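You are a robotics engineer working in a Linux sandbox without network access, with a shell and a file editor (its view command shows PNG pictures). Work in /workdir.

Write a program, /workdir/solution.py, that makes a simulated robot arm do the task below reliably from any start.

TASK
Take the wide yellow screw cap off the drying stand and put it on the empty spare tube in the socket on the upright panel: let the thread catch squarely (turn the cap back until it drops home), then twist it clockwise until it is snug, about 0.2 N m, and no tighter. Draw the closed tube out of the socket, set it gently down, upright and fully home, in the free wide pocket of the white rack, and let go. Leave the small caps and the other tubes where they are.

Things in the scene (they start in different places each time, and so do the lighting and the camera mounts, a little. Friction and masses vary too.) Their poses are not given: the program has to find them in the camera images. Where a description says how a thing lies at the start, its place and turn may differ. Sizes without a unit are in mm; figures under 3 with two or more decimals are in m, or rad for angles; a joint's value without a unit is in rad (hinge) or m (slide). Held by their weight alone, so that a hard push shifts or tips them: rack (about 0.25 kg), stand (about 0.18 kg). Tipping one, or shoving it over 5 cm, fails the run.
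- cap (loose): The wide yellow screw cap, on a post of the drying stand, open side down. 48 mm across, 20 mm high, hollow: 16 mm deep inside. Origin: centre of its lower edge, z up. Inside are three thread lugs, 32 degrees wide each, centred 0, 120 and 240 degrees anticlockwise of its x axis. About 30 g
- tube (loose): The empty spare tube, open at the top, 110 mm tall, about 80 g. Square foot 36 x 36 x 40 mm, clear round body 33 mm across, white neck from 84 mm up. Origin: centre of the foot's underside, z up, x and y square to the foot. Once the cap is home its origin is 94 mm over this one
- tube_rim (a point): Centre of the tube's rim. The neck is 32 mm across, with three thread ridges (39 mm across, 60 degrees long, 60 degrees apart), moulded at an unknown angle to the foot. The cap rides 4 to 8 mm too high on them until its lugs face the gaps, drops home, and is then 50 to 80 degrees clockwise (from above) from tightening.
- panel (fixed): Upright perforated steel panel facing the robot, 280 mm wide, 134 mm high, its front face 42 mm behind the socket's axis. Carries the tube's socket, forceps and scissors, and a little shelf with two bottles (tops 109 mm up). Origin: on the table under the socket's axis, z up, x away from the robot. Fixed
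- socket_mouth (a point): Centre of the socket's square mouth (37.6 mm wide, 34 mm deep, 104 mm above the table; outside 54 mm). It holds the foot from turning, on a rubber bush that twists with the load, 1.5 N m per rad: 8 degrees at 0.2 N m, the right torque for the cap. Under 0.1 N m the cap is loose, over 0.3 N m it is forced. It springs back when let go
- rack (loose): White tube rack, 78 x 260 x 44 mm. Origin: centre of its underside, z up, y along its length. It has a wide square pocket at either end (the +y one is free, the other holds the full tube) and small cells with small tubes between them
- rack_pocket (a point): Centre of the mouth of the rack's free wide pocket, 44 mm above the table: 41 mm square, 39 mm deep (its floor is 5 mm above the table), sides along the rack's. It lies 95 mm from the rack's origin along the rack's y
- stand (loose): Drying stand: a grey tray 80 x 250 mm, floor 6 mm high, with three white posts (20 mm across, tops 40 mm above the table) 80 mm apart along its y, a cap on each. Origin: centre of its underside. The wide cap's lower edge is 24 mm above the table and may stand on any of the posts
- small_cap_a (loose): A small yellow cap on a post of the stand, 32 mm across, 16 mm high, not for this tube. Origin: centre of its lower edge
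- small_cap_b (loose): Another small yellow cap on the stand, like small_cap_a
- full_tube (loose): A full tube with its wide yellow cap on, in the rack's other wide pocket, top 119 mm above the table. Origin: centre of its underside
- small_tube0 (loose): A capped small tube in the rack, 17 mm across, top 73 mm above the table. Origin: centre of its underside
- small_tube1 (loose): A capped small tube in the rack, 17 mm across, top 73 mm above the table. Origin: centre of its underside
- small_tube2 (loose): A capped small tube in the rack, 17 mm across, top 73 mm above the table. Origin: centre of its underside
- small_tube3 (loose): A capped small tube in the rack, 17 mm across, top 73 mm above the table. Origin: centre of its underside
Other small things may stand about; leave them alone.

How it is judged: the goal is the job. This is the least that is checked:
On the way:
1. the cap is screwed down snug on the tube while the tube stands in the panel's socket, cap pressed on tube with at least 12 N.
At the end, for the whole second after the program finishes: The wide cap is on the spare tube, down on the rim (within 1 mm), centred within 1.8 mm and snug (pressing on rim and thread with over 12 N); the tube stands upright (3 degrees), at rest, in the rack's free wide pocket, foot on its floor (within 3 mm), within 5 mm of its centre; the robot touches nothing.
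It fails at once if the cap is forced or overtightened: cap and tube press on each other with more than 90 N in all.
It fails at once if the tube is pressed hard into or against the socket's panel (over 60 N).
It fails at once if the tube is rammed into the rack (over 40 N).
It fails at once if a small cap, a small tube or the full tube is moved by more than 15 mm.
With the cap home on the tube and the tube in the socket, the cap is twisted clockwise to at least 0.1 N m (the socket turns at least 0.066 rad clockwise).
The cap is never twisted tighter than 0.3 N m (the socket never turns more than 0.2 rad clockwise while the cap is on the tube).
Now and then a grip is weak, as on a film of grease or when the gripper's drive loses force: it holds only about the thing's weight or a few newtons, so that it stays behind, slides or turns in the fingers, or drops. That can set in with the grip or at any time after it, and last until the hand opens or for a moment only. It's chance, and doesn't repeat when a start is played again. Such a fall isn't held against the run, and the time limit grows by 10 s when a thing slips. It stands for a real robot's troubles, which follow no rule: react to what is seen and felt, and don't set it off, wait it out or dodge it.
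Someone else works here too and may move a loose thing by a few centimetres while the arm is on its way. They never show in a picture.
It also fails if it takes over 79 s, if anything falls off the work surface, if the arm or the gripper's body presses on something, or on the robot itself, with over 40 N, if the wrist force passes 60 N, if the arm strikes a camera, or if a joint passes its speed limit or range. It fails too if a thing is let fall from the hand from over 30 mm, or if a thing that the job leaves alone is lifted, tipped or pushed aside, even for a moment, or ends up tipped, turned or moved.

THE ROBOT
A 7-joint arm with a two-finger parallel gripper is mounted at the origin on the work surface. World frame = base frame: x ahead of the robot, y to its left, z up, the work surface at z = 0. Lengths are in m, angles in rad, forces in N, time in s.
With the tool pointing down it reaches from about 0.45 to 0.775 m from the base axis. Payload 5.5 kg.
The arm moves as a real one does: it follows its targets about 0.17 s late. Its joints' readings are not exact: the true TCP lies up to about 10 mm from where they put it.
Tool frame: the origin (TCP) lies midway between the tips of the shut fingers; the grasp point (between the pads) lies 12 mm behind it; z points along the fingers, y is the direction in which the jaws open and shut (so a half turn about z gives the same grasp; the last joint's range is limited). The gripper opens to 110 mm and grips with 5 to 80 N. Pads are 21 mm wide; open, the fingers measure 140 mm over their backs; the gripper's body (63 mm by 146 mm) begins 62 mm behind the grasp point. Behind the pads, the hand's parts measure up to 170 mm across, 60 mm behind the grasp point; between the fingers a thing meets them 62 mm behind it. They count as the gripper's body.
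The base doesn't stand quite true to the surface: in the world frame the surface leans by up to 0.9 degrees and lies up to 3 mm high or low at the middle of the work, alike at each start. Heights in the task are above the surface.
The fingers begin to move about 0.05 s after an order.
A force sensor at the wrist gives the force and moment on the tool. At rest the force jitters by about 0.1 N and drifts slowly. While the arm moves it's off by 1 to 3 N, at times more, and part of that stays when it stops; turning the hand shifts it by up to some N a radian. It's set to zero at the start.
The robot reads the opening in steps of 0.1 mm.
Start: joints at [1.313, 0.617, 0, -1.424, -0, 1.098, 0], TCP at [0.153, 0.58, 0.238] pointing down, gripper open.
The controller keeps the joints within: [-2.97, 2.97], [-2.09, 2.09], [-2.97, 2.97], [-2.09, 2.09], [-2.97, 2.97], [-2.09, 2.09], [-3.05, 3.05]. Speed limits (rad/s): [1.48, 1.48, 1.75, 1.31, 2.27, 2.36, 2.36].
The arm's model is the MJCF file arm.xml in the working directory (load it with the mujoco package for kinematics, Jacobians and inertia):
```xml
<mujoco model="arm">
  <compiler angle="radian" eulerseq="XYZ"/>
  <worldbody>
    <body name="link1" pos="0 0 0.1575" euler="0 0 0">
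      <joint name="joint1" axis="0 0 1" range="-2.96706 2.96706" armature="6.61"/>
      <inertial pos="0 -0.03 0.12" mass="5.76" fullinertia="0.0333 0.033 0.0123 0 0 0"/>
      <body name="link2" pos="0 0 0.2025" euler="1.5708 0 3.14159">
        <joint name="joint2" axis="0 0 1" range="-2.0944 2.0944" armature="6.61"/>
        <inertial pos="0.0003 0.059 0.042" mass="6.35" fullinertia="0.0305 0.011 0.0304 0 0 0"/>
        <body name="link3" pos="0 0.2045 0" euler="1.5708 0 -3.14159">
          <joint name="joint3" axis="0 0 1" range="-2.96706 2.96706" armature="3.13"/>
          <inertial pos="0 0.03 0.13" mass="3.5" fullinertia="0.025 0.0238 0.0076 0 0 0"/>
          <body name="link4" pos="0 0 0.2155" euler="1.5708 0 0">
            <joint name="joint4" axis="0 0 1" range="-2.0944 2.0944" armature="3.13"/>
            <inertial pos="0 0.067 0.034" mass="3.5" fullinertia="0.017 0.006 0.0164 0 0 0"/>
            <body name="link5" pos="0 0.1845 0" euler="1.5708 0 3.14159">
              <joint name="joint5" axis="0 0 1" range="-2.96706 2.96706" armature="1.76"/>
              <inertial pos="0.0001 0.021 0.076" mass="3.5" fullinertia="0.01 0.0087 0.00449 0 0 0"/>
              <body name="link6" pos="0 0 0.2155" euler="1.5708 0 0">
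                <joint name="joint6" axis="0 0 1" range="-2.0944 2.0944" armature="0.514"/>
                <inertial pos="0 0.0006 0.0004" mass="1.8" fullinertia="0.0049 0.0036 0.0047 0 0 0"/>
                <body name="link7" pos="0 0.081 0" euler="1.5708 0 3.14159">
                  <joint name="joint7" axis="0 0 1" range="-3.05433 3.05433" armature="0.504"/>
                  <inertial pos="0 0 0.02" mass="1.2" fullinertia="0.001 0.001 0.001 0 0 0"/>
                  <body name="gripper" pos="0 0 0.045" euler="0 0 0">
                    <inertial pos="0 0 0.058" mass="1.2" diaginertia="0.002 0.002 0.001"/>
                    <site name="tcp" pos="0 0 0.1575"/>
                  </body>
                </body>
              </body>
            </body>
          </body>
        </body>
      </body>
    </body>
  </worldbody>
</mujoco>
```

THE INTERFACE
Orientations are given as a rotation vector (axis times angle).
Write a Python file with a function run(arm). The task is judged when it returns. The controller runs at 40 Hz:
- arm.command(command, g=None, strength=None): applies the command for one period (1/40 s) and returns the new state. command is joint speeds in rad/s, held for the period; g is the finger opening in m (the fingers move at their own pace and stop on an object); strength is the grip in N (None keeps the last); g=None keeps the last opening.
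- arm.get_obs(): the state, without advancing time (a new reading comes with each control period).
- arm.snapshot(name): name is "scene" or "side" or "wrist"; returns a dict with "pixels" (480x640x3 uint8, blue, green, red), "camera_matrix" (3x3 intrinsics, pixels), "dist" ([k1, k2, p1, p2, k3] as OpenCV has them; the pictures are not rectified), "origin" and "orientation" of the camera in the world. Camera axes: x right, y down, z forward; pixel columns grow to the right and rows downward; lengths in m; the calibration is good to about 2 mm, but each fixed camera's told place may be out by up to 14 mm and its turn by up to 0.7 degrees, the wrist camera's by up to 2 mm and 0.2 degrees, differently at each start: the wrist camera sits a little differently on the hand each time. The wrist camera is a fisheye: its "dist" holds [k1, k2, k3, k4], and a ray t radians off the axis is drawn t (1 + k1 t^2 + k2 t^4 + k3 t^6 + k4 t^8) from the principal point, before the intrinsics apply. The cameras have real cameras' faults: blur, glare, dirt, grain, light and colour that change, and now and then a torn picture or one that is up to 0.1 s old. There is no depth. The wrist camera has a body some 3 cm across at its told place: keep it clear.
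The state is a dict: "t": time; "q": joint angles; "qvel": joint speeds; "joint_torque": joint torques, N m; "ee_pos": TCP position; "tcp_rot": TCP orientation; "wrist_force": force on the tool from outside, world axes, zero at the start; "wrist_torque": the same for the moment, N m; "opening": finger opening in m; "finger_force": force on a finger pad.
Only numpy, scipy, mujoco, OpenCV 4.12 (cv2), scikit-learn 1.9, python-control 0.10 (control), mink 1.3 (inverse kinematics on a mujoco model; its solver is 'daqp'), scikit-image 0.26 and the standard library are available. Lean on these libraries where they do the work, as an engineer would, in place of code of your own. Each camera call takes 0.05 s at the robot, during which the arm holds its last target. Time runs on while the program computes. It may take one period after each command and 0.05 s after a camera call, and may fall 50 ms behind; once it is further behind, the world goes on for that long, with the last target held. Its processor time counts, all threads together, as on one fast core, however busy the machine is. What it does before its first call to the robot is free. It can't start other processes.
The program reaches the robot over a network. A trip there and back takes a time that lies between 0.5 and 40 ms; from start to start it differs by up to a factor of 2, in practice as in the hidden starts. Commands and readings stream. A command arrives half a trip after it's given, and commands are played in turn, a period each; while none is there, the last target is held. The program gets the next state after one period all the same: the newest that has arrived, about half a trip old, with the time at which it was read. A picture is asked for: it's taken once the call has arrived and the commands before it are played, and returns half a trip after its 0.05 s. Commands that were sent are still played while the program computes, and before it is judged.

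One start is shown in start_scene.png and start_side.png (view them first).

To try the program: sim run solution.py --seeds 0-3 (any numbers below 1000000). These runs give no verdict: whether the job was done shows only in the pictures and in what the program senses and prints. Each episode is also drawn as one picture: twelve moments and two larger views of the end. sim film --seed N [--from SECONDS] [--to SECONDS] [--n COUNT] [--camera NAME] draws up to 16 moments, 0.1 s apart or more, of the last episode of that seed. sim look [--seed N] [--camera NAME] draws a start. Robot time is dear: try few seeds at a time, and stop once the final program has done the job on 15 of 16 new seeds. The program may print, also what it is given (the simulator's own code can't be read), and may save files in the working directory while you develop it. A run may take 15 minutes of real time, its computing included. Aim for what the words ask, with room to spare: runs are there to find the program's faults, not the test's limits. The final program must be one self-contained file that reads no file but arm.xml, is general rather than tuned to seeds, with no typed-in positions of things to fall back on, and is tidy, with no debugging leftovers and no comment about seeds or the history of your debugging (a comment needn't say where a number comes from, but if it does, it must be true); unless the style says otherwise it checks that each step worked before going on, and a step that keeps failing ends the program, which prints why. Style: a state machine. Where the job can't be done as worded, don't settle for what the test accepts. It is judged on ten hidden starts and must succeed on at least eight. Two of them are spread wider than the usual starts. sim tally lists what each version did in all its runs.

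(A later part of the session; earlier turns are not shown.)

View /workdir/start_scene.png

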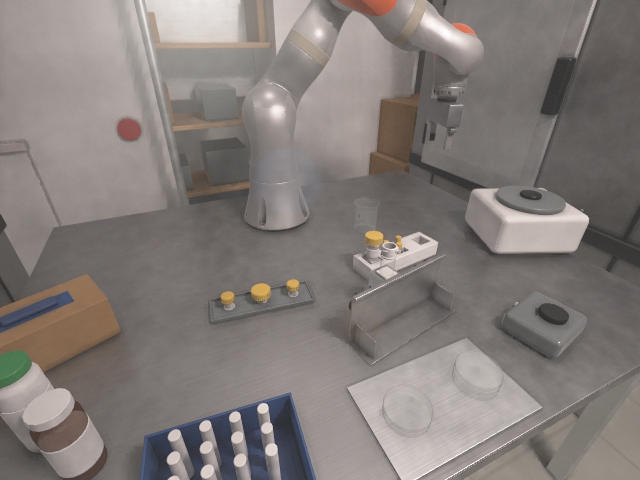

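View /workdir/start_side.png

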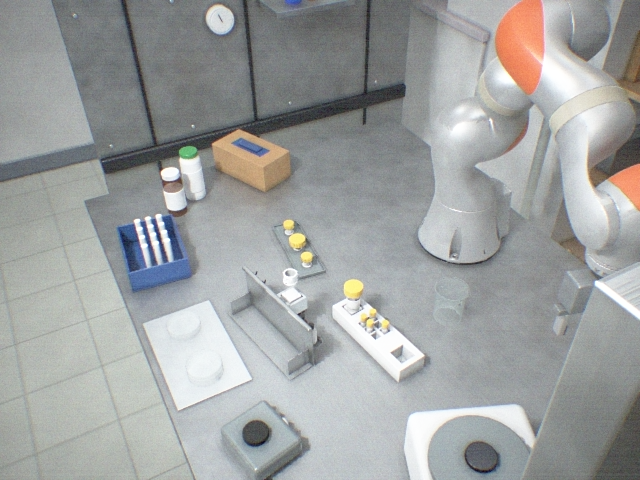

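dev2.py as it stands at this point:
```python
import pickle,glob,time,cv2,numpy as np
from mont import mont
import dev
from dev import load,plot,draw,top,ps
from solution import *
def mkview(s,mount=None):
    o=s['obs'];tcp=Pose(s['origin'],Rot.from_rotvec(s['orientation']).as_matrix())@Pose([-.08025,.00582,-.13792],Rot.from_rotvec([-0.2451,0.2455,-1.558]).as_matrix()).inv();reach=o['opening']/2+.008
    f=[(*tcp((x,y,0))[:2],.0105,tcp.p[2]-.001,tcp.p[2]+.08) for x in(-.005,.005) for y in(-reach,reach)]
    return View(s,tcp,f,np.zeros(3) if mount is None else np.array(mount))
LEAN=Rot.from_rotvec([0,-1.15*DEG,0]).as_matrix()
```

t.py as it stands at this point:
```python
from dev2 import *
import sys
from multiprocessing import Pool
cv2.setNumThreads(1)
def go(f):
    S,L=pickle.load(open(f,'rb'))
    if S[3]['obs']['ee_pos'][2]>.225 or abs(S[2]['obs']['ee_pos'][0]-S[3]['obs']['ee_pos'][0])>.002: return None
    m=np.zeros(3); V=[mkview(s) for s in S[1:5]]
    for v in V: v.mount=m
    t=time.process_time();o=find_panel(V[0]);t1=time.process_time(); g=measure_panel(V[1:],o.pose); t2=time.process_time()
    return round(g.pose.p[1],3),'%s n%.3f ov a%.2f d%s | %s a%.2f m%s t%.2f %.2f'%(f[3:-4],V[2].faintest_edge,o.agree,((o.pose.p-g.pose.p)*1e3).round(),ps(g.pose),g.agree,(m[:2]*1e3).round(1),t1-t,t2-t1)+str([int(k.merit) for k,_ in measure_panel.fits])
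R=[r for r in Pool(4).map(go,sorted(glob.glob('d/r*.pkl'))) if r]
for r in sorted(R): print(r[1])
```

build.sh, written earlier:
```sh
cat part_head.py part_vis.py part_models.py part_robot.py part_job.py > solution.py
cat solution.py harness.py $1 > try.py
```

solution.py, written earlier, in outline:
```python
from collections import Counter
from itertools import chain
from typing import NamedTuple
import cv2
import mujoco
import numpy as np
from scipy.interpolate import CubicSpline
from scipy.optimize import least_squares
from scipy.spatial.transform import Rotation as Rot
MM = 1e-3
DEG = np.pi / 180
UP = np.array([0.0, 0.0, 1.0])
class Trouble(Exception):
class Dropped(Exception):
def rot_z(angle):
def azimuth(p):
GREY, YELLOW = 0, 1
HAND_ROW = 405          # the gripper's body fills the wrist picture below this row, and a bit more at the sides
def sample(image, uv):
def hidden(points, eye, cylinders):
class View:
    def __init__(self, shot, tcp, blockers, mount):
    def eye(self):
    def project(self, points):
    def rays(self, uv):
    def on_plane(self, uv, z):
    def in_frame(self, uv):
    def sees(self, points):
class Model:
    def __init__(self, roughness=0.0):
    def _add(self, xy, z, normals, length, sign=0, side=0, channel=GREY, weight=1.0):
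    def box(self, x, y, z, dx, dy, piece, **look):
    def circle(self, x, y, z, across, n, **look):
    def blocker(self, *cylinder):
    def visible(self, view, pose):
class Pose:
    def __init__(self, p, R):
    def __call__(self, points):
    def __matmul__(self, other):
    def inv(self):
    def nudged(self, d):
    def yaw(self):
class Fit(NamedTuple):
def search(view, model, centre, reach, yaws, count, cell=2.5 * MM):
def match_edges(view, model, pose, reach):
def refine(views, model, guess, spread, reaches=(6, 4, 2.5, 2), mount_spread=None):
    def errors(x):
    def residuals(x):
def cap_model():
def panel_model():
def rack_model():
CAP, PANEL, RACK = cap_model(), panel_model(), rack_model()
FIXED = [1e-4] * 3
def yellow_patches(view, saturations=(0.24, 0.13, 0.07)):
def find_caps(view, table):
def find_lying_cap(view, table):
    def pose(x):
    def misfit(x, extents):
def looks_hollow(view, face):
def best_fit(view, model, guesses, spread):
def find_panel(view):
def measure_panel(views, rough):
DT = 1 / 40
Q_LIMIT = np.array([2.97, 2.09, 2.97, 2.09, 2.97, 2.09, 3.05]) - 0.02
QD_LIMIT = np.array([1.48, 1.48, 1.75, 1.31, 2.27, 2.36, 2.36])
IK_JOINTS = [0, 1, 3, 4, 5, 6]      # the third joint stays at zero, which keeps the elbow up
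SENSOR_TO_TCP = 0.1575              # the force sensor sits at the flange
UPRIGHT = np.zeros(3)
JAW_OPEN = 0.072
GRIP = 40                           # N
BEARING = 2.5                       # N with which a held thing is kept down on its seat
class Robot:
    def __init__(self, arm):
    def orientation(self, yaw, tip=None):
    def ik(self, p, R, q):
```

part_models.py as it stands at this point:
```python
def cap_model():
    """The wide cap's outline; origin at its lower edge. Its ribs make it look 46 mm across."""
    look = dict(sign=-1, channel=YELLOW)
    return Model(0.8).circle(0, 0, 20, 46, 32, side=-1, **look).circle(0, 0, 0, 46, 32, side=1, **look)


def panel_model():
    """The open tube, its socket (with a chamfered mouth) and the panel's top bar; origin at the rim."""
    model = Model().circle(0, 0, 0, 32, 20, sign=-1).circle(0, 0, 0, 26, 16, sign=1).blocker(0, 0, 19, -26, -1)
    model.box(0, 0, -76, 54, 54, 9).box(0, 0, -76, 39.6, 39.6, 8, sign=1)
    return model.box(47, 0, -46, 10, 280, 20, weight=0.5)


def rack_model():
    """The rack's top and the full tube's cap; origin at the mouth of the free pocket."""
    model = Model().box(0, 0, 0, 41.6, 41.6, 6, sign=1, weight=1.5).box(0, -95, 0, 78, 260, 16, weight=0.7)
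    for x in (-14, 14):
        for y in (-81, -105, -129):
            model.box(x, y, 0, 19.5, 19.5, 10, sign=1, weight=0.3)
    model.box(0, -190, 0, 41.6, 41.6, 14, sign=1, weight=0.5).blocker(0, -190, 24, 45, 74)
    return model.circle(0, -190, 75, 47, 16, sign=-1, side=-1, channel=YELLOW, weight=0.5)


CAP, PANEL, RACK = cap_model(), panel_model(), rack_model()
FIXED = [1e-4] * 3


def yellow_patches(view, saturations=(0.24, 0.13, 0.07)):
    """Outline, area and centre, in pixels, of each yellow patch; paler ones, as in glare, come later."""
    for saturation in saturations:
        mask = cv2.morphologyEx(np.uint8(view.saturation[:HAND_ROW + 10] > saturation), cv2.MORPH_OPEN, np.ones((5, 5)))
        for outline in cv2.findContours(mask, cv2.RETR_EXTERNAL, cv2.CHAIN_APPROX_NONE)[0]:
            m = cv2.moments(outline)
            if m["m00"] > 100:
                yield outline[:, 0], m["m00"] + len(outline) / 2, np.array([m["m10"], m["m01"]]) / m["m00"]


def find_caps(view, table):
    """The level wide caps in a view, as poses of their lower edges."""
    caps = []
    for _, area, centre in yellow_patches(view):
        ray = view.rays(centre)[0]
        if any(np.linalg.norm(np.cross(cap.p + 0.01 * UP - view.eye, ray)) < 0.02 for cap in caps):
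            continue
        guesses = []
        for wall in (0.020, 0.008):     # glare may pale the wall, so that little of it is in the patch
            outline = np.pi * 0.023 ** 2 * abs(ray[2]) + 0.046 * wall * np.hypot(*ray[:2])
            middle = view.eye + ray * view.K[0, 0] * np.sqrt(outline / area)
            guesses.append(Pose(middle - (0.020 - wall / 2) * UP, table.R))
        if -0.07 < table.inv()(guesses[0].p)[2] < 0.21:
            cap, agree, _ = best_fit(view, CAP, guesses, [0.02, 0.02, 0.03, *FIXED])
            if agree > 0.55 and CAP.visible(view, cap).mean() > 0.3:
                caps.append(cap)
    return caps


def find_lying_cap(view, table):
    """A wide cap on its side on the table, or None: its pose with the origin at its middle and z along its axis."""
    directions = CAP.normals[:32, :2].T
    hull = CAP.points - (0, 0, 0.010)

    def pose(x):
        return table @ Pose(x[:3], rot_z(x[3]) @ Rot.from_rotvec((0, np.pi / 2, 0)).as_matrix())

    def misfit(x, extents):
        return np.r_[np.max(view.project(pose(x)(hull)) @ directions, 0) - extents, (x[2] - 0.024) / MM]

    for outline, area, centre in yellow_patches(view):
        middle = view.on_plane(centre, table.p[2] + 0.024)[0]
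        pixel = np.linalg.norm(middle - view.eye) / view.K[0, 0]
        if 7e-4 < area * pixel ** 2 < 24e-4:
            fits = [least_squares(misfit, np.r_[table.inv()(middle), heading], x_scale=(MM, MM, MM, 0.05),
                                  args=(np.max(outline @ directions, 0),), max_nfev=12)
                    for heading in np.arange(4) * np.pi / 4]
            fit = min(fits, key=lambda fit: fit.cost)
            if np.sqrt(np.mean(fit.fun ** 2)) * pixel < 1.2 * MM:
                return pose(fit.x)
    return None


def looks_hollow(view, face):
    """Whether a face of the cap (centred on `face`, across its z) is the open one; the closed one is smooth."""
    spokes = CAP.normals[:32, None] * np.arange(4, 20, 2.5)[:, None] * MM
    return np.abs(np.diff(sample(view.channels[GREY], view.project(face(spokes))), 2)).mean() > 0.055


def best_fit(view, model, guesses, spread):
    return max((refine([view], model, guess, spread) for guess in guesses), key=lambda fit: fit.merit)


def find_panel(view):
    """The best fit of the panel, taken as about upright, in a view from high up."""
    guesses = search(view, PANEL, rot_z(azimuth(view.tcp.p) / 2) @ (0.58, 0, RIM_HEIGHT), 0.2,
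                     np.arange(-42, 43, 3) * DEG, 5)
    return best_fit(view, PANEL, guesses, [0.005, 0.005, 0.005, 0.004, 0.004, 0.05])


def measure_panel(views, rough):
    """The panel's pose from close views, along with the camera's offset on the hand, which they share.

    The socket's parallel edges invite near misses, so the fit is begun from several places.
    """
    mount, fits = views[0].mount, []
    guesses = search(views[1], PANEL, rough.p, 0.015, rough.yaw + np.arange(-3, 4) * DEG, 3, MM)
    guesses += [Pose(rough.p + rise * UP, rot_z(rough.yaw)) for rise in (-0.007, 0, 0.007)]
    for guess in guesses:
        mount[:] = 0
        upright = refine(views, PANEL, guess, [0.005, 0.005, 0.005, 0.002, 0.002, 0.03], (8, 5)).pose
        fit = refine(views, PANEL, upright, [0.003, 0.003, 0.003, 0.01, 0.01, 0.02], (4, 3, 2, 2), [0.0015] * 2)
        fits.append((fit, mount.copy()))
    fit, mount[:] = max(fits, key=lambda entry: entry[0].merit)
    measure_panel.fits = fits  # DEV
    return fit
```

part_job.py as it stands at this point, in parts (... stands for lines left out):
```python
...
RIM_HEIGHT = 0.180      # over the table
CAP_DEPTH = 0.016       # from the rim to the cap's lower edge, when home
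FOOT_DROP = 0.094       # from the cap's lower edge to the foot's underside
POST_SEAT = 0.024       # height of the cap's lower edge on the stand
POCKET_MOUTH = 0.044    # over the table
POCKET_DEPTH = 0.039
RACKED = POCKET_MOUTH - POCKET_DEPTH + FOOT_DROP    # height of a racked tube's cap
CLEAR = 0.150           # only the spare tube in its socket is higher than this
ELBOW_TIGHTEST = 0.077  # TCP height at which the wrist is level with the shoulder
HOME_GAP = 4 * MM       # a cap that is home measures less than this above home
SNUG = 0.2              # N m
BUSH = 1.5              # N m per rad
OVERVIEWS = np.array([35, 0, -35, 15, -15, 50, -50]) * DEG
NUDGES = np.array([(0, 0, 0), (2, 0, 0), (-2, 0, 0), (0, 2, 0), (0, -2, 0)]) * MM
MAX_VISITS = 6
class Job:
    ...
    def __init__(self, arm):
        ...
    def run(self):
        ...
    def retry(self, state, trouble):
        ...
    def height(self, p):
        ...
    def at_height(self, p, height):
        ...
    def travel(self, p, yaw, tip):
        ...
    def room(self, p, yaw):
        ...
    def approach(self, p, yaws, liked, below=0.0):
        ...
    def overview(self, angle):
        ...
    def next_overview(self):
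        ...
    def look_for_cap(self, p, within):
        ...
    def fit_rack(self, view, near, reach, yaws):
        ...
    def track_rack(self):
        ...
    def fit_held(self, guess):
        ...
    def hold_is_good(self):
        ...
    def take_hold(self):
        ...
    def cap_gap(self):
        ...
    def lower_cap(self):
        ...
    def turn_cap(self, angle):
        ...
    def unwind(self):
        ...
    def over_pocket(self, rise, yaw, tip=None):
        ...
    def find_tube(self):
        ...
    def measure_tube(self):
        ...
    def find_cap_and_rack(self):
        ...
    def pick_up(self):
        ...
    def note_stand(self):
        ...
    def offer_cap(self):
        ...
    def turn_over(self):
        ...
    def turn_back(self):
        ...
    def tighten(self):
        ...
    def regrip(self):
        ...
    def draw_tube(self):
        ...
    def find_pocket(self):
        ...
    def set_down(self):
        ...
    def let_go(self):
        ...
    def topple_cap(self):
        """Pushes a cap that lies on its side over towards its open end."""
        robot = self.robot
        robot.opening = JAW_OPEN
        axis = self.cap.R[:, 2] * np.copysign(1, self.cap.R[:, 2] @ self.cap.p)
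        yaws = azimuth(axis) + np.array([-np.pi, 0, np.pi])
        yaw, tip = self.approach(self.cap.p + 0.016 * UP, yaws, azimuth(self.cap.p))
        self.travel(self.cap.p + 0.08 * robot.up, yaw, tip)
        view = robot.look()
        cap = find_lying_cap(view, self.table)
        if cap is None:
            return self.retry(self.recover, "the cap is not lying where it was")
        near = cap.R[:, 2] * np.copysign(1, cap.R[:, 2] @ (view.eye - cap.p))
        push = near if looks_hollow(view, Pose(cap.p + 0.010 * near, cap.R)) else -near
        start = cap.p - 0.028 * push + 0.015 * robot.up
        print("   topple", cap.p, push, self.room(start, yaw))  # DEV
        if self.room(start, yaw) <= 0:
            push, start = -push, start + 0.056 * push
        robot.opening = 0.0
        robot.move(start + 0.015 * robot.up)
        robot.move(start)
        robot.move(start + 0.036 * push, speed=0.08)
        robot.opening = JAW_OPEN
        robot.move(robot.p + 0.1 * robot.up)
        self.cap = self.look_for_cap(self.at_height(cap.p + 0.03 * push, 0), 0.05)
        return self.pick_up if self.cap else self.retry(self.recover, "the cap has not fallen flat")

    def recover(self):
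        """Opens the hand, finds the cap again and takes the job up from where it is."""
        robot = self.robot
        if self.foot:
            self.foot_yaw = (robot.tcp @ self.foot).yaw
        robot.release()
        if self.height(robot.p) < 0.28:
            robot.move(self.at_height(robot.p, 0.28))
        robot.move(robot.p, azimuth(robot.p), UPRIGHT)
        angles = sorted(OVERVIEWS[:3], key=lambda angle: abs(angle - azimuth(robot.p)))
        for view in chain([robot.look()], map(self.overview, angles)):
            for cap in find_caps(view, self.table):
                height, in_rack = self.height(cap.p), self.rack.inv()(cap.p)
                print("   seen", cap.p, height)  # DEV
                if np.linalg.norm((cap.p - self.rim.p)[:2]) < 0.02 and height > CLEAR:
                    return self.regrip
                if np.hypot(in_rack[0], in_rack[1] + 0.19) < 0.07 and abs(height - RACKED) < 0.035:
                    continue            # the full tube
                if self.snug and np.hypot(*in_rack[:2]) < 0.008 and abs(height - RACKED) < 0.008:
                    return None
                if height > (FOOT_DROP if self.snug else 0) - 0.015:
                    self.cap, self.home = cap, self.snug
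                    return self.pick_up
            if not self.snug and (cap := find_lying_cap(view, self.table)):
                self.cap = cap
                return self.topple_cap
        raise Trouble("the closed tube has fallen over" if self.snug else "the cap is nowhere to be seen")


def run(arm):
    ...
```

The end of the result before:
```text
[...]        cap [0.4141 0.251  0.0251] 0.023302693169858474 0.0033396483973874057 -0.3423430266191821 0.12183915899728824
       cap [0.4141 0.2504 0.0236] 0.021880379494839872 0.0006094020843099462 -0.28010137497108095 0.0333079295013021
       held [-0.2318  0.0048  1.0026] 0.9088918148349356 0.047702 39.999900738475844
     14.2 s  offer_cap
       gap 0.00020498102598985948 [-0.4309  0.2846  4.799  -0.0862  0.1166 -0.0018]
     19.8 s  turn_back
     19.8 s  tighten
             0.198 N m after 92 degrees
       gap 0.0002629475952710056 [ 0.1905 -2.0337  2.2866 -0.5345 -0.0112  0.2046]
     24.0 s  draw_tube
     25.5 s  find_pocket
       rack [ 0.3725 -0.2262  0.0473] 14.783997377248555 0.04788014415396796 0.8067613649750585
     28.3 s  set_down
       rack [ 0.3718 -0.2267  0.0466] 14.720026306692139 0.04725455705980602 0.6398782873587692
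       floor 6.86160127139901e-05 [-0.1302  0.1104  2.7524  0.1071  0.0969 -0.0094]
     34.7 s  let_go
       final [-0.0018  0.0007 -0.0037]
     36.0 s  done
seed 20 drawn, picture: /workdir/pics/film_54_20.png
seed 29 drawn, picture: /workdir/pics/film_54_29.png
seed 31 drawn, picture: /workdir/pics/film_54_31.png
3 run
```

```bash
cd /workdir && cat > t.py <<'E'
from dev2 import *
import glob,os
n=0;fp=[]
for f in sorted(glob.glob('d/r*.pkl'),key=os.path.getmtime):
    try: shots,log=pickle.load(open(f,'rb'))
    except Exception as e: continue
    for i,s in enumerate(shots):
        if s['name']!='wrist' or s['obs']['ee_pos'][2]<0.27: continue
        v=mkview(s); table=Pose([0.58,0,0.002],LEAN); n+=1
        c=find_lying_cap(v,table)
        if c: fp.append((f,i)); print(f,i,c.p)
print(n,len(fp))
E
python t.py
```

View /workdir/pics/film_54_31.png

```text
d/r17052071.pkl 0 [ 0.48 -0.12  0.02]
d/r17323770.pkl 0 [ 0.48 -0.19  0.02]
d/r17323772.pkl 0 [ 0.48 -0.12  0.02]
d/r17468843.pkl 1 [0.53 0.38 0.03]
d/r17468843.pkl 5 [0.53 0.38 0.03]
d/r17468849.pkl 0 [ 0.45 -0.17  0.02]
d/r17505258.pkl 1 [0.38 0.29 0.02]
d/r17849731.pkl 0 [ 0.56 -0.23  0.03]
d/r17849701.pkl 5 [0.51 0.24 0.02]
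d/r18397419.pkl 10 [0.48 0.02 0.02]
d/r18397419.pkl 11 [0.48 0.03 0.02]
d/r18397419.pkl 12 [0.48 0.02 0.02]
d/r18397419.pkl 15 [0.48 0.03 0.02]
d/r18397419.pkl 16 [0.48 0.03 0.02]
d/r18397419.pkl 17 [0.48 0.03 0.02]
d/r18397419.pkl 18 [0.48 0.02 0.02]
d/r18397419.pkl 21 [0.48 0.03 0.02]
d/r18397419.pkl 22 [0.48 0.03 0.02]
d/r18397419.pkl 23 [0.48 0.03 0.02]
d/r18397419.pkl 26 [0.48 0.03 0.02]
d/r18397419.pkl 27 [0.48 0.03 0.02]
d/r18397419.pkl 28 [0.48 0.03 0.02]
d/r18397419.pkl 29 [0.48 0.02 0.02]
d/r18397893.pkl 1 [0.56 0.22 0.03]
d/r18397579.pkl 5 [ 0.61 -0.43  0.03]
d/r18397579.pkl 12 [0.49 0.32 0.02]
d/r19139888.pkl 6 [ 0.58 -0.28  0.03]
157 27
```

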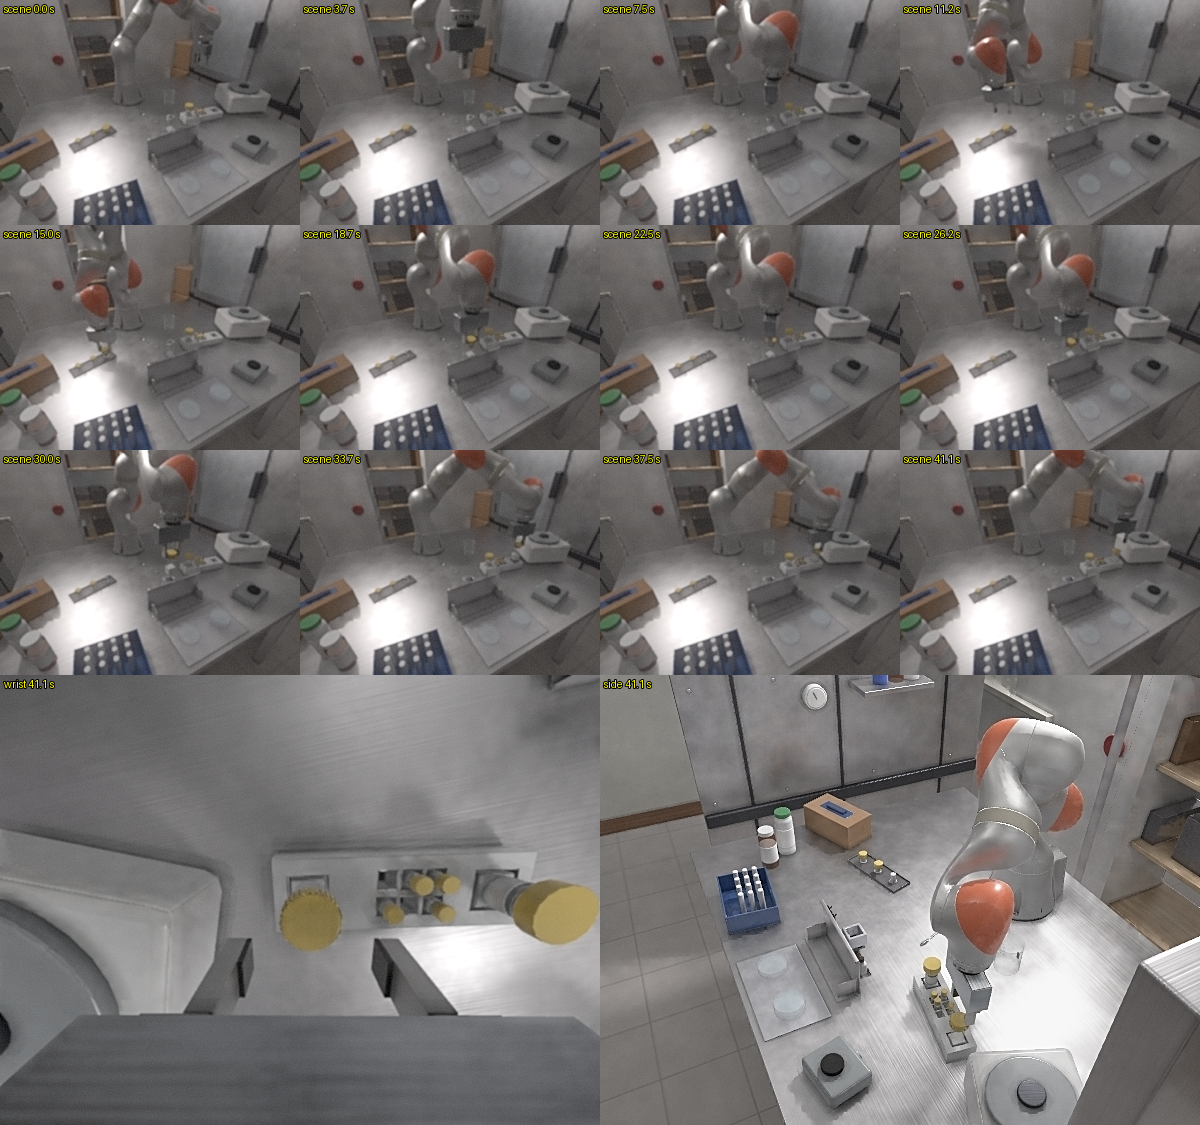

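```bash
cd /workdir && cat > t.py <<'E'
from dev2 import *
L=[('17052071',0),('17323770',0),('17323772',0),('17468843',1),('17468849',0),('17505258',1),('17849731',0),('17849701',5),('18397419',10),('18397419',16),('18397893',1),('18397579',5),('18397579',12),('19139888',6)]
ims=[]
for n,i in L:
    shots,log=pickle.load(open(f'd/r{n}.pkl','rb'));v=mkview(shots[i]);table=Pose([0.58,0,0.002],LEAN)
    c=find_lying_cap(v,table);u=v.project(c.p).astype(int)
    im=cv2.copyMakeBorder(v.pixels,60,60,60,60,cv2.BORDER_CONSTANT)[u[1]:u[1]+120,u[0]:u[0]+120]
    im=cv2.resize(im,(240,240));cv2.circle(im,(120,120),2,(0,0,255),-1);cv2.putText(im,f'{n} {i}',(3,15),0,.5,(0,255,0));ims.append(im)
    print(n,i,[np.linalg.norm((k.p-c.p)[:2]).round(3) for k in find_caps(v,table)])
ims+= [ims[0]*0]*(15-len(ims))
cv2.imwrite('m.png',np.vstack([np.hstack(ims[k*5:k*5+5]) for k in range(3)]))
E
python t.py
```

View /workdir/m.png

```text
17052071 0 [np.float64(0.005), np.float64(0.268)]
17323770 0 [np.float64(0.002), np.float64(0.4)]
17323772 0 [np.float64(0.005), np.float64(0.268)]
17468843 1 [np.float64(0.741), np.float64(0.017)]
17468849 0 [np.float64(0.002), np.float64(0.304)]
17505258 1 [np.float64(0.001)]
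17849731 0 [np.float64(0.029), np.float64(0.46)]
17849701 5 [np.float64(0.012), np.float64(0.699)]
18397419 10 [np.float64(0.467)]
18397419 16 [np.float64(0.422), np.float64(0.453)]
18397893 1 [np.float64(0.474), np.float64(0.092), np.float64(0.5), np.float64(0.391)]
18397579 5 [np.float64(0.072)]
18397579 12 [np.float64(0.015), np.float64(0.272), np.float64(0.338)]
19139888 6 [np.float64(0.008), np.float64(0.489)]
```

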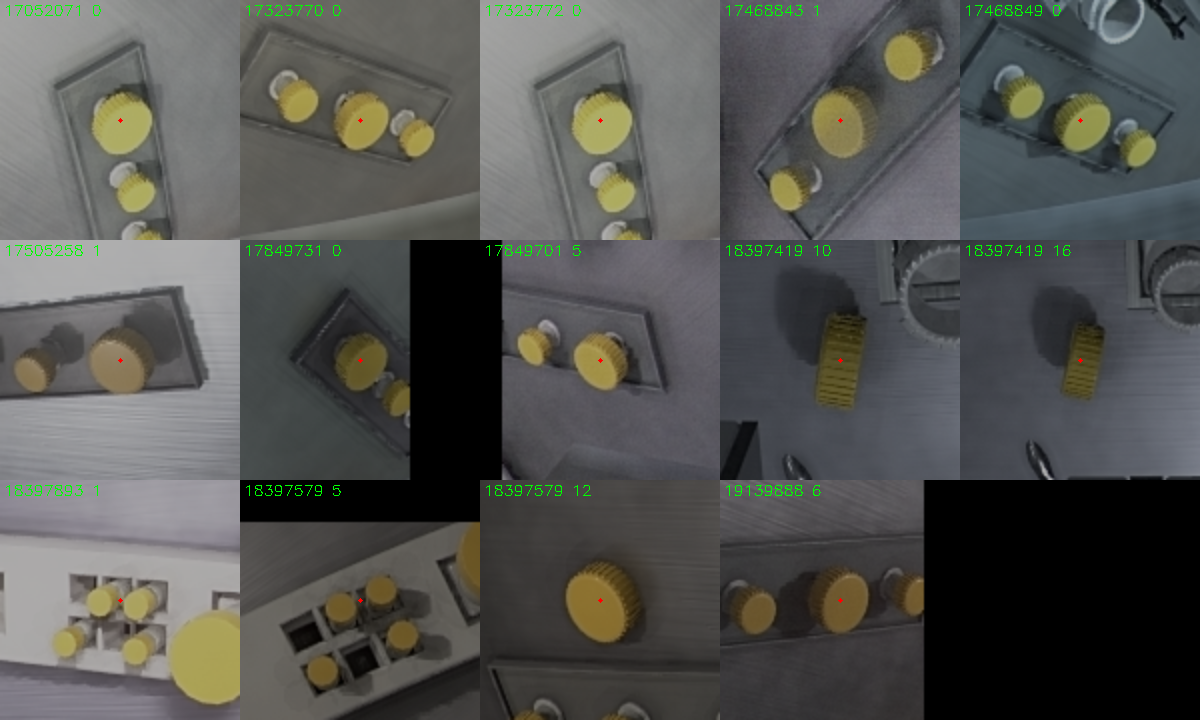

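```bash
cd /workdir && python - <<'E'
s=open('part_models.py').read()
def rep(a,b):
    global s
    assert s.count(a)==1,(a,s.count(a))
    s=s.replace(a,b)
rep('''def find_lying_cap(view, table):
    """A wide cap on its side on the table, or None: its pose with the origin at its middle and z along its axis."""
''','''def find_lying_cap(view, table, rack):
    """A wide cap on its side on the table, or None: its pose with the origin at its middle and z along its axis."""
''')
rep('''        if 7e-4 < area * pixel ** 2 < 24e-4:
''','''        x, y, _ = rack.inv()(view.on_plane(centre, rack.p[2] + 0.029)[0])
        small_tubes = abs(x) < 0.045 and abs(y + 0.105) < 0.06      # two of their caps can pass for it
        if 7e-4 < area * pixel ** 2 < 24e-4 and not small_tubes:
''')
open('part_models.py','w').write(s)
s=open('part_job.py').read()
s=s.replace("find_lying_cap(view, self.table)","find_lying_cap(view, self.table, self.rack)")
open('part_job.py','w').write(s)
E
sh build.sh; cat f.py; cat > t.py <<'E'
from dev2 import *
import os
shots,log=pickle.load(open('d/r18397419.pkl','rb'))
op=np.array([o['opening'] for _,_,o in log]);t=np.array([o['t'] for _,_,o in log]);ff=np.array([o['finger_force'] for _,_,o in log])
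i=np.argmax(ff>30);j=i+np.argmax(ff[i:]<5);print(t[i],t[j],log[j][2]['ee_pos'],log[i][2]['ee_pos'])
a=cv2.resize(shots[0]['pixels'],(32,24)).astype(float)
for f in glob.glob('d/r*.pkl'):
    s,l=pickle.load(open(f,'rb'))
    if s:
        d=np.abs(cv2.resize(s[0]['pixels'],(32,24))-a).mean()
        if d<8:print(f,d)
E
python t.py; ls -la --time-style=full-iso pics | tail -40
```

```text
def _fault(s,g,strength):
    t=s.arm.get_obs()['t']
    if g==.03 and not hasattr(s,'t0'):
        s.t0=t; k=int(abs(s.shots[0]['pixels'].sum()))%1000/1000; s.T=LO+k*(HI-LO); print('FAULT at +',round(s.T,2),round(t+s.T,2))
    if hasattr(s,'t0') and s.T<t-s.t0<s.T+.25 and g==.03: return .051,strength
    return g,strength
LO,HI=1.2,3.4
12.825 15.1083 [0.5  0.13 0.21] [0.41 0.25 0.02]
d/r18397419.pkl 0.0
d/r19023875.pkl 0.0
d/r18807535.pkl 0.0
d/r19554451.pkl 0.0
-rw-r--r-- 1 agent agent 1866876 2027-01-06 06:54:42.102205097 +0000 film_39_21.png
-rw-r--r-- 1 agent agent 1826534 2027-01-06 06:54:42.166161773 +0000 film_39_22.png
-rw-r--r-- 1 agent agent 1799528 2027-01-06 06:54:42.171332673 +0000 film_39_23.png
-rw-r--r-- 1 agent agent 1621575 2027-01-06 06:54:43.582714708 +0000 film_39_24.png
-rw-r--r-- 1 agent agent 1707912 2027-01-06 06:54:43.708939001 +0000 film_39_25.png
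-rw-r--r-- 1 agent agent 1802040 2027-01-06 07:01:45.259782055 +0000 film_43_20.png
-rw-r--r-- 1 agent agent 1834300 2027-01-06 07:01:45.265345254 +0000 film_43_22.png
-rw-r--r-- 1 agent agent 1831978 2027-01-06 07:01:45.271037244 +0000 film_43_24.png
-rw-r--r-- 1 agent agent 1812828 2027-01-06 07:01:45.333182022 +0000 film_43_25.png
-rw-r--r-- 1 agent agent 1821432 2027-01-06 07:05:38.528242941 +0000 film_47_20.png
-rw-r--r-- 1 agent agent 1821563 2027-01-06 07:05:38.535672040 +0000 film_47_22.png
-rw-r--r-- 1 agent agent 1804054 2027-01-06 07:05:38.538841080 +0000 film_47_26.png
-rw-r--r-- 1 agent agent 1783611 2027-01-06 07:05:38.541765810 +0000 film_47_27.png
-rw-r--r-- 1 agent agent 1824366 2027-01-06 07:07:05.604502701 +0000 film_51_28.png
-rw-r--r-- 1 agent agent 1811513 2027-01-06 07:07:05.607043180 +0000 film_51_29.png
-rw-r--r-- 1 agent agent 1809923 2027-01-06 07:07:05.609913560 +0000 film_51_30.png
-rw-r--r-- 1 agent agent 1690290 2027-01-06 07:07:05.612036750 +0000 film_51_31.png
-rw-r--r-- 1 agent agent 1821298 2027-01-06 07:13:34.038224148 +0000 film_54_20.png
-rw-r--r-- 1 agent agent 1779240 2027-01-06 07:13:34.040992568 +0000 film_54_29.png
-rw-r--r-- 1 agent agent 1765846 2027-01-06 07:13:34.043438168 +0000 film_54_31.png
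-rw-r--r-- 1 agent agent 1750188 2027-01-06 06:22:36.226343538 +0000 film_7_0.png
-rw-r--r-- 1 agent agent 1798677 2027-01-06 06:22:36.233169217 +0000 film_7_1.png
-rw-r--r-- 1 agent agent 1716650 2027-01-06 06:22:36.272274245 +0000 film_7_2.png
-rw-r--r-- 1 agent agent 1663383 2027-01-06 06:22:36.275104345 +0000 film_7_3.png
-rw-r--r-- 1 agent agent 1701676 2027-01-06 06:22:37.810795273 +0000 film_7_4.png
-rw-r--r-- 1 agent agent 1748086 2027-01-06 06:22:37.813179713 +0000 film_7_5.png
-rw-r--r-- 1 agent agent 1706135 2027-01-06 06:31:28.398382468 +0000 film_9_0.png
-rw-r--r-- 1 agent agent 1791941 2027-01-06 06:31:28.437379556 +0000 film_9_1.png
-rw-r--r-- 1 agent agent  347864 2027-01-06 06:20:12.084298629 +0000 look_1.png
-rw-r--r-- 1 agent agent  343827 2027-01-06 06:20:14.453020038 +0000 look_2.png
-rw-r--r-- 1 agent agent  344589 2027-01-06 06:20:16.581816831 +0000 look_3.png
-rw-r--r-- 1 agent agent  350286 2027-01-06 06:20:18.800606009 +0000 look_4.png
-rw-r--r-- 1 agent agent  499926 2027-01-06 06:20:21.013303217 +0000 look_5.png
-rw-r--r-- 1 agent agent  435065 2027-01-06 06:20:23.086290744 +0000 look_6.png
-rw-r--r-- 1 agent agent  311051 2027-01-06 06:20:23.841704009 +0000 look_7.png
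-rw-r--r-- 1 agent agent  357941 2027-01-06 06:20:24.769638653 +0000 look_8.png
-rw-r--r-- 1 agent agent 1439597 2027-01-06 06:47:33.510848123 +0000 part_0_15.png
-rw-r--r-- 1 agent agent 1436886 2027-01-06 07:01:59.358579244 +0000 part_1_22.png
-rw-r--r-- 1 agent agent 1350242 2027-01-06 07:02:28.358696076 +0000 part_2_22.png
-rw-r--r-- 1 agent agent 1109723 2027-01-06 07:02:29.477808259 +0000 part_3_22.png
```

```bash
cd /workdir && cat > f3.py <<'E'
_offer=Job.offer_cap
def offer_cap(self):
    if hasattr(self,'laid'): return _offer(self)
    self.laid=True; r=self.robot
    p=self.at_height(np.array([0.48,0.06,0]),0.031); yaw=70*DEG; ahead=rot_z(yaw)[:,0]
    r.move(self.at_height(r.p,0.22)); r.move(p+0.19*UP,yaw,np.cross(ahead,UP)*79*DEG); r.move(p); r.settle(); r.release(); r.move(p+0.15*UP)
    self.fallen=True
    return self.recover
Job.offer_cap=offer_cap
E
sh build.sh f3.py; sim run try.py --seeds 29 2>&1 | tail -70
```

```text
seed 29: ran (18.37 s, 0.97 s of it while the program computed)
  peaks (forces smoothed over 0.04 s; joint_speed as a share of its limit): {'wrist_N': 3.4, 'joint_speed': 0.78}
  printed:
    LOG d/r19697507.pkl
      0.0 s  find_tube
       panel [0.6238 0.1174 0.1853] 0.8189546114748746
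      3.5 s  measure_tube
       rim [0.6237 0.1169 0.1826] [-0.7637  0.0003] -4.353852188043441 0.6695859035623326 [0.0001 0.0005 0.    ]
      8.1 s  find_cap_and_rack
       rack [0.4727 0.4556 0.046 ] -2.0286911180633806 0.04541878950043638 0.8810728671261091
      8.1 s  pick_up
       cap [ 0.5736 -0.1899  0.0305] 0.028610919970567777 0.004714373151783507 0.4397378974057181 0.08789078722860921
       cap [ 0.5724 -0.1904  0.0285] 0.026589005000904754 0.0012981216653690203 0.5171792390937449 0.03020920458437651
       held [0.2121 0.0654 0.9972] 0.5978509743265454 0.047702 39.999880506657064
     13.9 s  offer_cap
    Giving up in offer_cap: there is no way to [0.48  0.06  0.032] within the arm's reach
seed 29 drawn, picture: /workdir/pics/film_55_29.png
1 run
```

```bash
cd /workdir && cat > t.py <<'E'
from solution import *
class A:
    def get_obs(s): return dict(q=np.array([1.313,.617,0,-1.424,0,1.098,0]),ee_pos=np.array([.153,.58,.238]),tcp_rot=np.zeros(3))
    def command(s,*a,**k): return s.get_obs()
for x,y in[(.48,.06),(.5,-.02),(.5,-.06)]:
  for yaw in (80,90,100,110,-80,-90,-100,-110):
   for tip in (76,79):
    r=Robot(A())
    try:
        r.move(np.array([.57,-.19,.22]),-.3); p=np.array([x,y,.031]); ah=rot_z(yaw*DEG)[:,0]
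        r.move(p+.19*UP,yaw*DEG,np.cross(ah,UP)*tip*DEG); r.move(p); print(x,y,yaw,tip,r.q.round(2), r.orientation(r.yaw)[:,2].round(2), r.orientation(r.yaw)[:,0].round(2))
    except Trouble: pass
E
python t.py
```

```text
0.48 0.06 80 76 [-0.45  1.25  0.   -1.68  1.25  1.39 -2.94] [ 0.17  0.96 -0.24] [-0.04 -0.24 -0.97]
0.48 0.06 80 79 [-0.46  1.29  0.   -1.66  1.25  1.44 -2.95] [ 0.17  0.97 -0.19] [-0.03 -0.19 -0.98]
0.48 0.06 90 76 [-0.42  1.28  0.   -1.55  1.1   1.46 -2.85] [ 0.    0.97 -0.24] [-0.   -0.24 -0.97]
0.48 0.06 90 79 [-0.43  1.31  0.   -1.52  1.11  1.51 -2.86] [ 0.    0.98 -0.19] [-0.   -0.19 -0.98]
0.48 0.06 100 76 [-0.38  1.32  0.   -1.41  0.97  1.56 -2.79] [-0.17  0.96 -0.24] [ 0.04 -0.24 -0.97]
0.48 0.06 100 79 [-0.38  1.35  0.   -1.38  0.98  1.6  -2.8 ] [-0.17  0.97 -0.19] [ 0.03 -0.19 -0.98]
0.48 0.06 110 76 [-0.33  1.36  0.   -1.27  0.86  1.66 -2.75] [-0.33  0.91 -0.24] [ 0.08 -0.23 -0.97]
0.48 0.06 110 79 [-0.34  1.39  0.   -1.24  0.87  1.71 -2.75] [-0.34  0.92 -0.19] [ 0.07 -0.18 -0.98]
0.48 0.06 -80 76 [ 0.65  1.3   0.   -1.49 -1.04  1.5   2.82] [ 0.17 -0.96 -0.24] [-0.04  0.24 -0.97]
0.48 0.06 -80 79 [ 0.66  1.33  0.   -1.46 -1.05  1.55  2.83] [ 0.17 -0.97 -0.19] [-0.03  0.19 -0.98]
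0.48 0.06 -90 76 [ 0.61  1.33  0.   -1.35 -0.92  1.6   2.77] [ 0.   -0.97 -0.24] [-0.    0.24 -0.97]
0.48 0.06 -90 79 [ 0.61  1.37  0.   -1.32 -0.94  1.65  2.77] [ 0.   -0.98 -0.19] [-0.    0.19 -0.98]
0.48 0.06 -100 76 [ 0.56  1.38  0.   -1.21 -0.81  1.71  2.74] [-0.17 -0.96 -0.24] [ 0.04  0.24 -0.97]
0.48 0.06 -100 79 [ 0.56  1.41  0.   -1.17 -0.83  1.76  2.74] [-0.17 -0.97 -0.19] [ 0.03  0.19 -0.98]
0.48 0.06 -110 76 [ 0.51  1.43  0.   -1.07 -0.72  1.82  2.72] [-0.33 -0.91 -0.24] [ 0.08  0.23 -0.97]
0.48 0.06 -110 79 [ 0.51  1.47  0.   -1.03 -0.74  1.87  2.72] [-0.34 -0.92 -0.19] [ 0.07  0.18 -0.98]
0.5 -0.02 80 76 [-0.57  1.29  0.   -1.51  1.12  1.47 -2.83] [ 0.17  0.96 -0.24] [-0.04 -0.24 -0.97]
0.5 -0.02 80 79 [-0.58  1.32  0.   -1.48  1.13  1.52 -2.83] [ 0.17  0.97 -0.19] [-0.03 -0.19 -0.98]
0.5 -0.02 90 76 [-0.53  1.33  0.   -1.37  0.99  1.57 -2.76] [ 0.    0.97 -0.24] [-0.   -0.24 -0.97]
0.5 -0.02 90 79 [-0.54  1.36  0.   -1.34  1.    1.61 -2.76] [ 0.    0.98 -0.19] [-0.   -0.19 -0.98]
0.5 -0.02 100 76 [-0.49  1.38  0.   -1.22  0.88  1.68 -2.72] [-0.17  0.96 -0.24] [ 0.04 -0.24 -0.97]
0.5 -0.02 100 79 [-0.49  1.41  0.   -1.19  0.9   1.72 -2.72] [-0.17  0.97 -0.19] [ 0.03 -0.19 -0.98]
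0.5 -0.02 110 76 [-0.44  1.43  0.   -1.07  0.78  1.79 -2.69] [-0.33  0.91 -0.24] [ 0.08 -0.23 -0.97]
0.5 -0.02 110 79 [-0.44  1.46  0.   -1.03  0.8   1.84 -2.69] [-0.34  0.92 -0.19] [ 0.07 -0.18 -0.98]
0.5 -0.02 -80 76 [ 0.51  1.27  0.   -1.57 -1.18  1.43  2.86] [ 0.17 -0.96 -0.24] [-0.04  0.24 -0.97]
0.5 -0.02 -80 79 [ 0.51  1.31  0.   -1.55 -1.19  1.48  2.87] [ 0.17 -0.97 -0.19] [-0.03  0.19 -0.98]
0.5 -0.02 -90 76 [ 0.47  1.31  0.   -1.43 -1.05  1.52  2.79] [ 0.   -0.97 -0.24] [-0.    0.24 -0.97]
0.5 -0.02 -90 79 [ 0.48  1.34  0.   -1.4  -1.06  1.57  2.79] [ 0.   -0.98 -0.19] [-0.    0.19 -0.98]
0.5 -0.02 -100 76 [ 0.43  1.35  0.   -1.29 -0.93  1.62  2.73] [-0.17 -0.96 -0.24] [ 0.04  0.24 -0.97]
0.5 -0.02 -100 79 [ 0.43  1.39  0.   -1.25 -0.94  1.67  2.74] [-0.17 -0.97 -0.19] [ 0.03  0.19 -0.98]
0.5 -0.02 -110 76 [ 0.38  1.4   0.   -1.14 -0.82  1.74  2.7 ] [-0.33 -0.91 -0.24] [ 0.08  0.23 -0.97]
0.5 -0.02 -110 79 [ 0.39  1.44  0.   -1.1  -0.84  1.79  2.7 ] [-0.34 -0.92 -0.19] [ 0.07  0.18 -0.98]
0.5 -0.06 80 76 [-0.63  1.31  0.   -1.44  1.06  1.51 -2.79] [ 0.17  0.96 -0.24] [-0.04 -0.24 -0.97]
0.5 -0.06 80 79 [-0.64  1.34  0.   -1.41  1.07  1.56 -2.79] [ 0.17  0.97 -0.19] [-0.03 -0.19 -0.98]
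0.5 -0.06 90 76 [-0.59  1.35  0.   -1.29  0.94  1.62 -2.73] [ 0.    0.97 -0.24] [-0.   -0.24 -0.97]
0.5 -0.06 90 79 [-0.59  1.39  0.   -1.26  0.96  1.67 -2.73] [ 0.    0.98 -0.19] [-0.   -0.19 -0.98]
0.5 -0.06 100 76 [-0.54  1.4   0.   -1.14  0.83  1.73 -2.7 ] [-0.17  0.96 -0.24] [ 0.04 -0.24 -0.97]
0.5 -0.06 100 79 [-0.55  1.44  0.   -1.1   0.85  1.78 -2.69] [-0.17  0.97 -0.19] [ 0.03 -0.19 -0.98]
0.5 -0.06 110 76 [-0.49  1.46  0.   -0.98  0.74  1.85 -2.68] [-0.33  0.91 -0.24] [ 0.08 -0.23 -0.97]
0.5 -0.06 110 79 [-0.5   1.5   0.   -0.95  0.76  1.9  -2.67] [-0.34  0.92 -0.19] [ 0.07 -0.18 -0.98]
0.5 -0.06 -80 76 [ 0.44  1.26  0.   -1.63 -1.26  1.4   2.9 ] [ 0.17 -0.96 -0.24] [-0.04  0.24 -0.97]
0.5 -0.06 -80 79 [ 0.44  1.3   0.   -1.6  -1.27  1.45  2.91] [ 0.17 -0.97 -0.19] [-0.03  0.19 -0.98]
0.5 -0.06 -90 76 [ 0.41  1.3   0.   -1.49 -1.11  1.48  2.81] [ 0.   -0.97 -0.24] [-0.    0.24 -0.97]
0.5 -0.06 -90 79 [ 0.41  1.33  0.   -1.46 -1.12  1.53  2.82] [ 0.   -0.98 -0.19] [-0.    0.19 -0.98]
0.5 -0.06 -100 76 [ 0.37  1.34  0.   -1.34 -0.98  1.58  2.75] [-0.17 -0.96 -0.24] [ 0.04  0.24 -0.97]
0.5 -0.06 -100 79 [ 0.37  1.37  0.   -1.31 -1.    1.63  2.75] [-0.17 -0.97 -0.19] [ 0.03  0.19 -0.98]
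0.5 -0.06 -110 76 [ 0.32  1.38  0.   -1.19 -0.87  1.69  2.71] [-0.33 -0.91 -0.24] [ 0.08  0.23 -0.97]
0.5 -0.06 -110 79 [ 0.33  1.42  0.   -1.16 -0.89  1.74  2.71] [-0.34 -0.92 -0.19] [ 0.07  0.18 -0.98]
```

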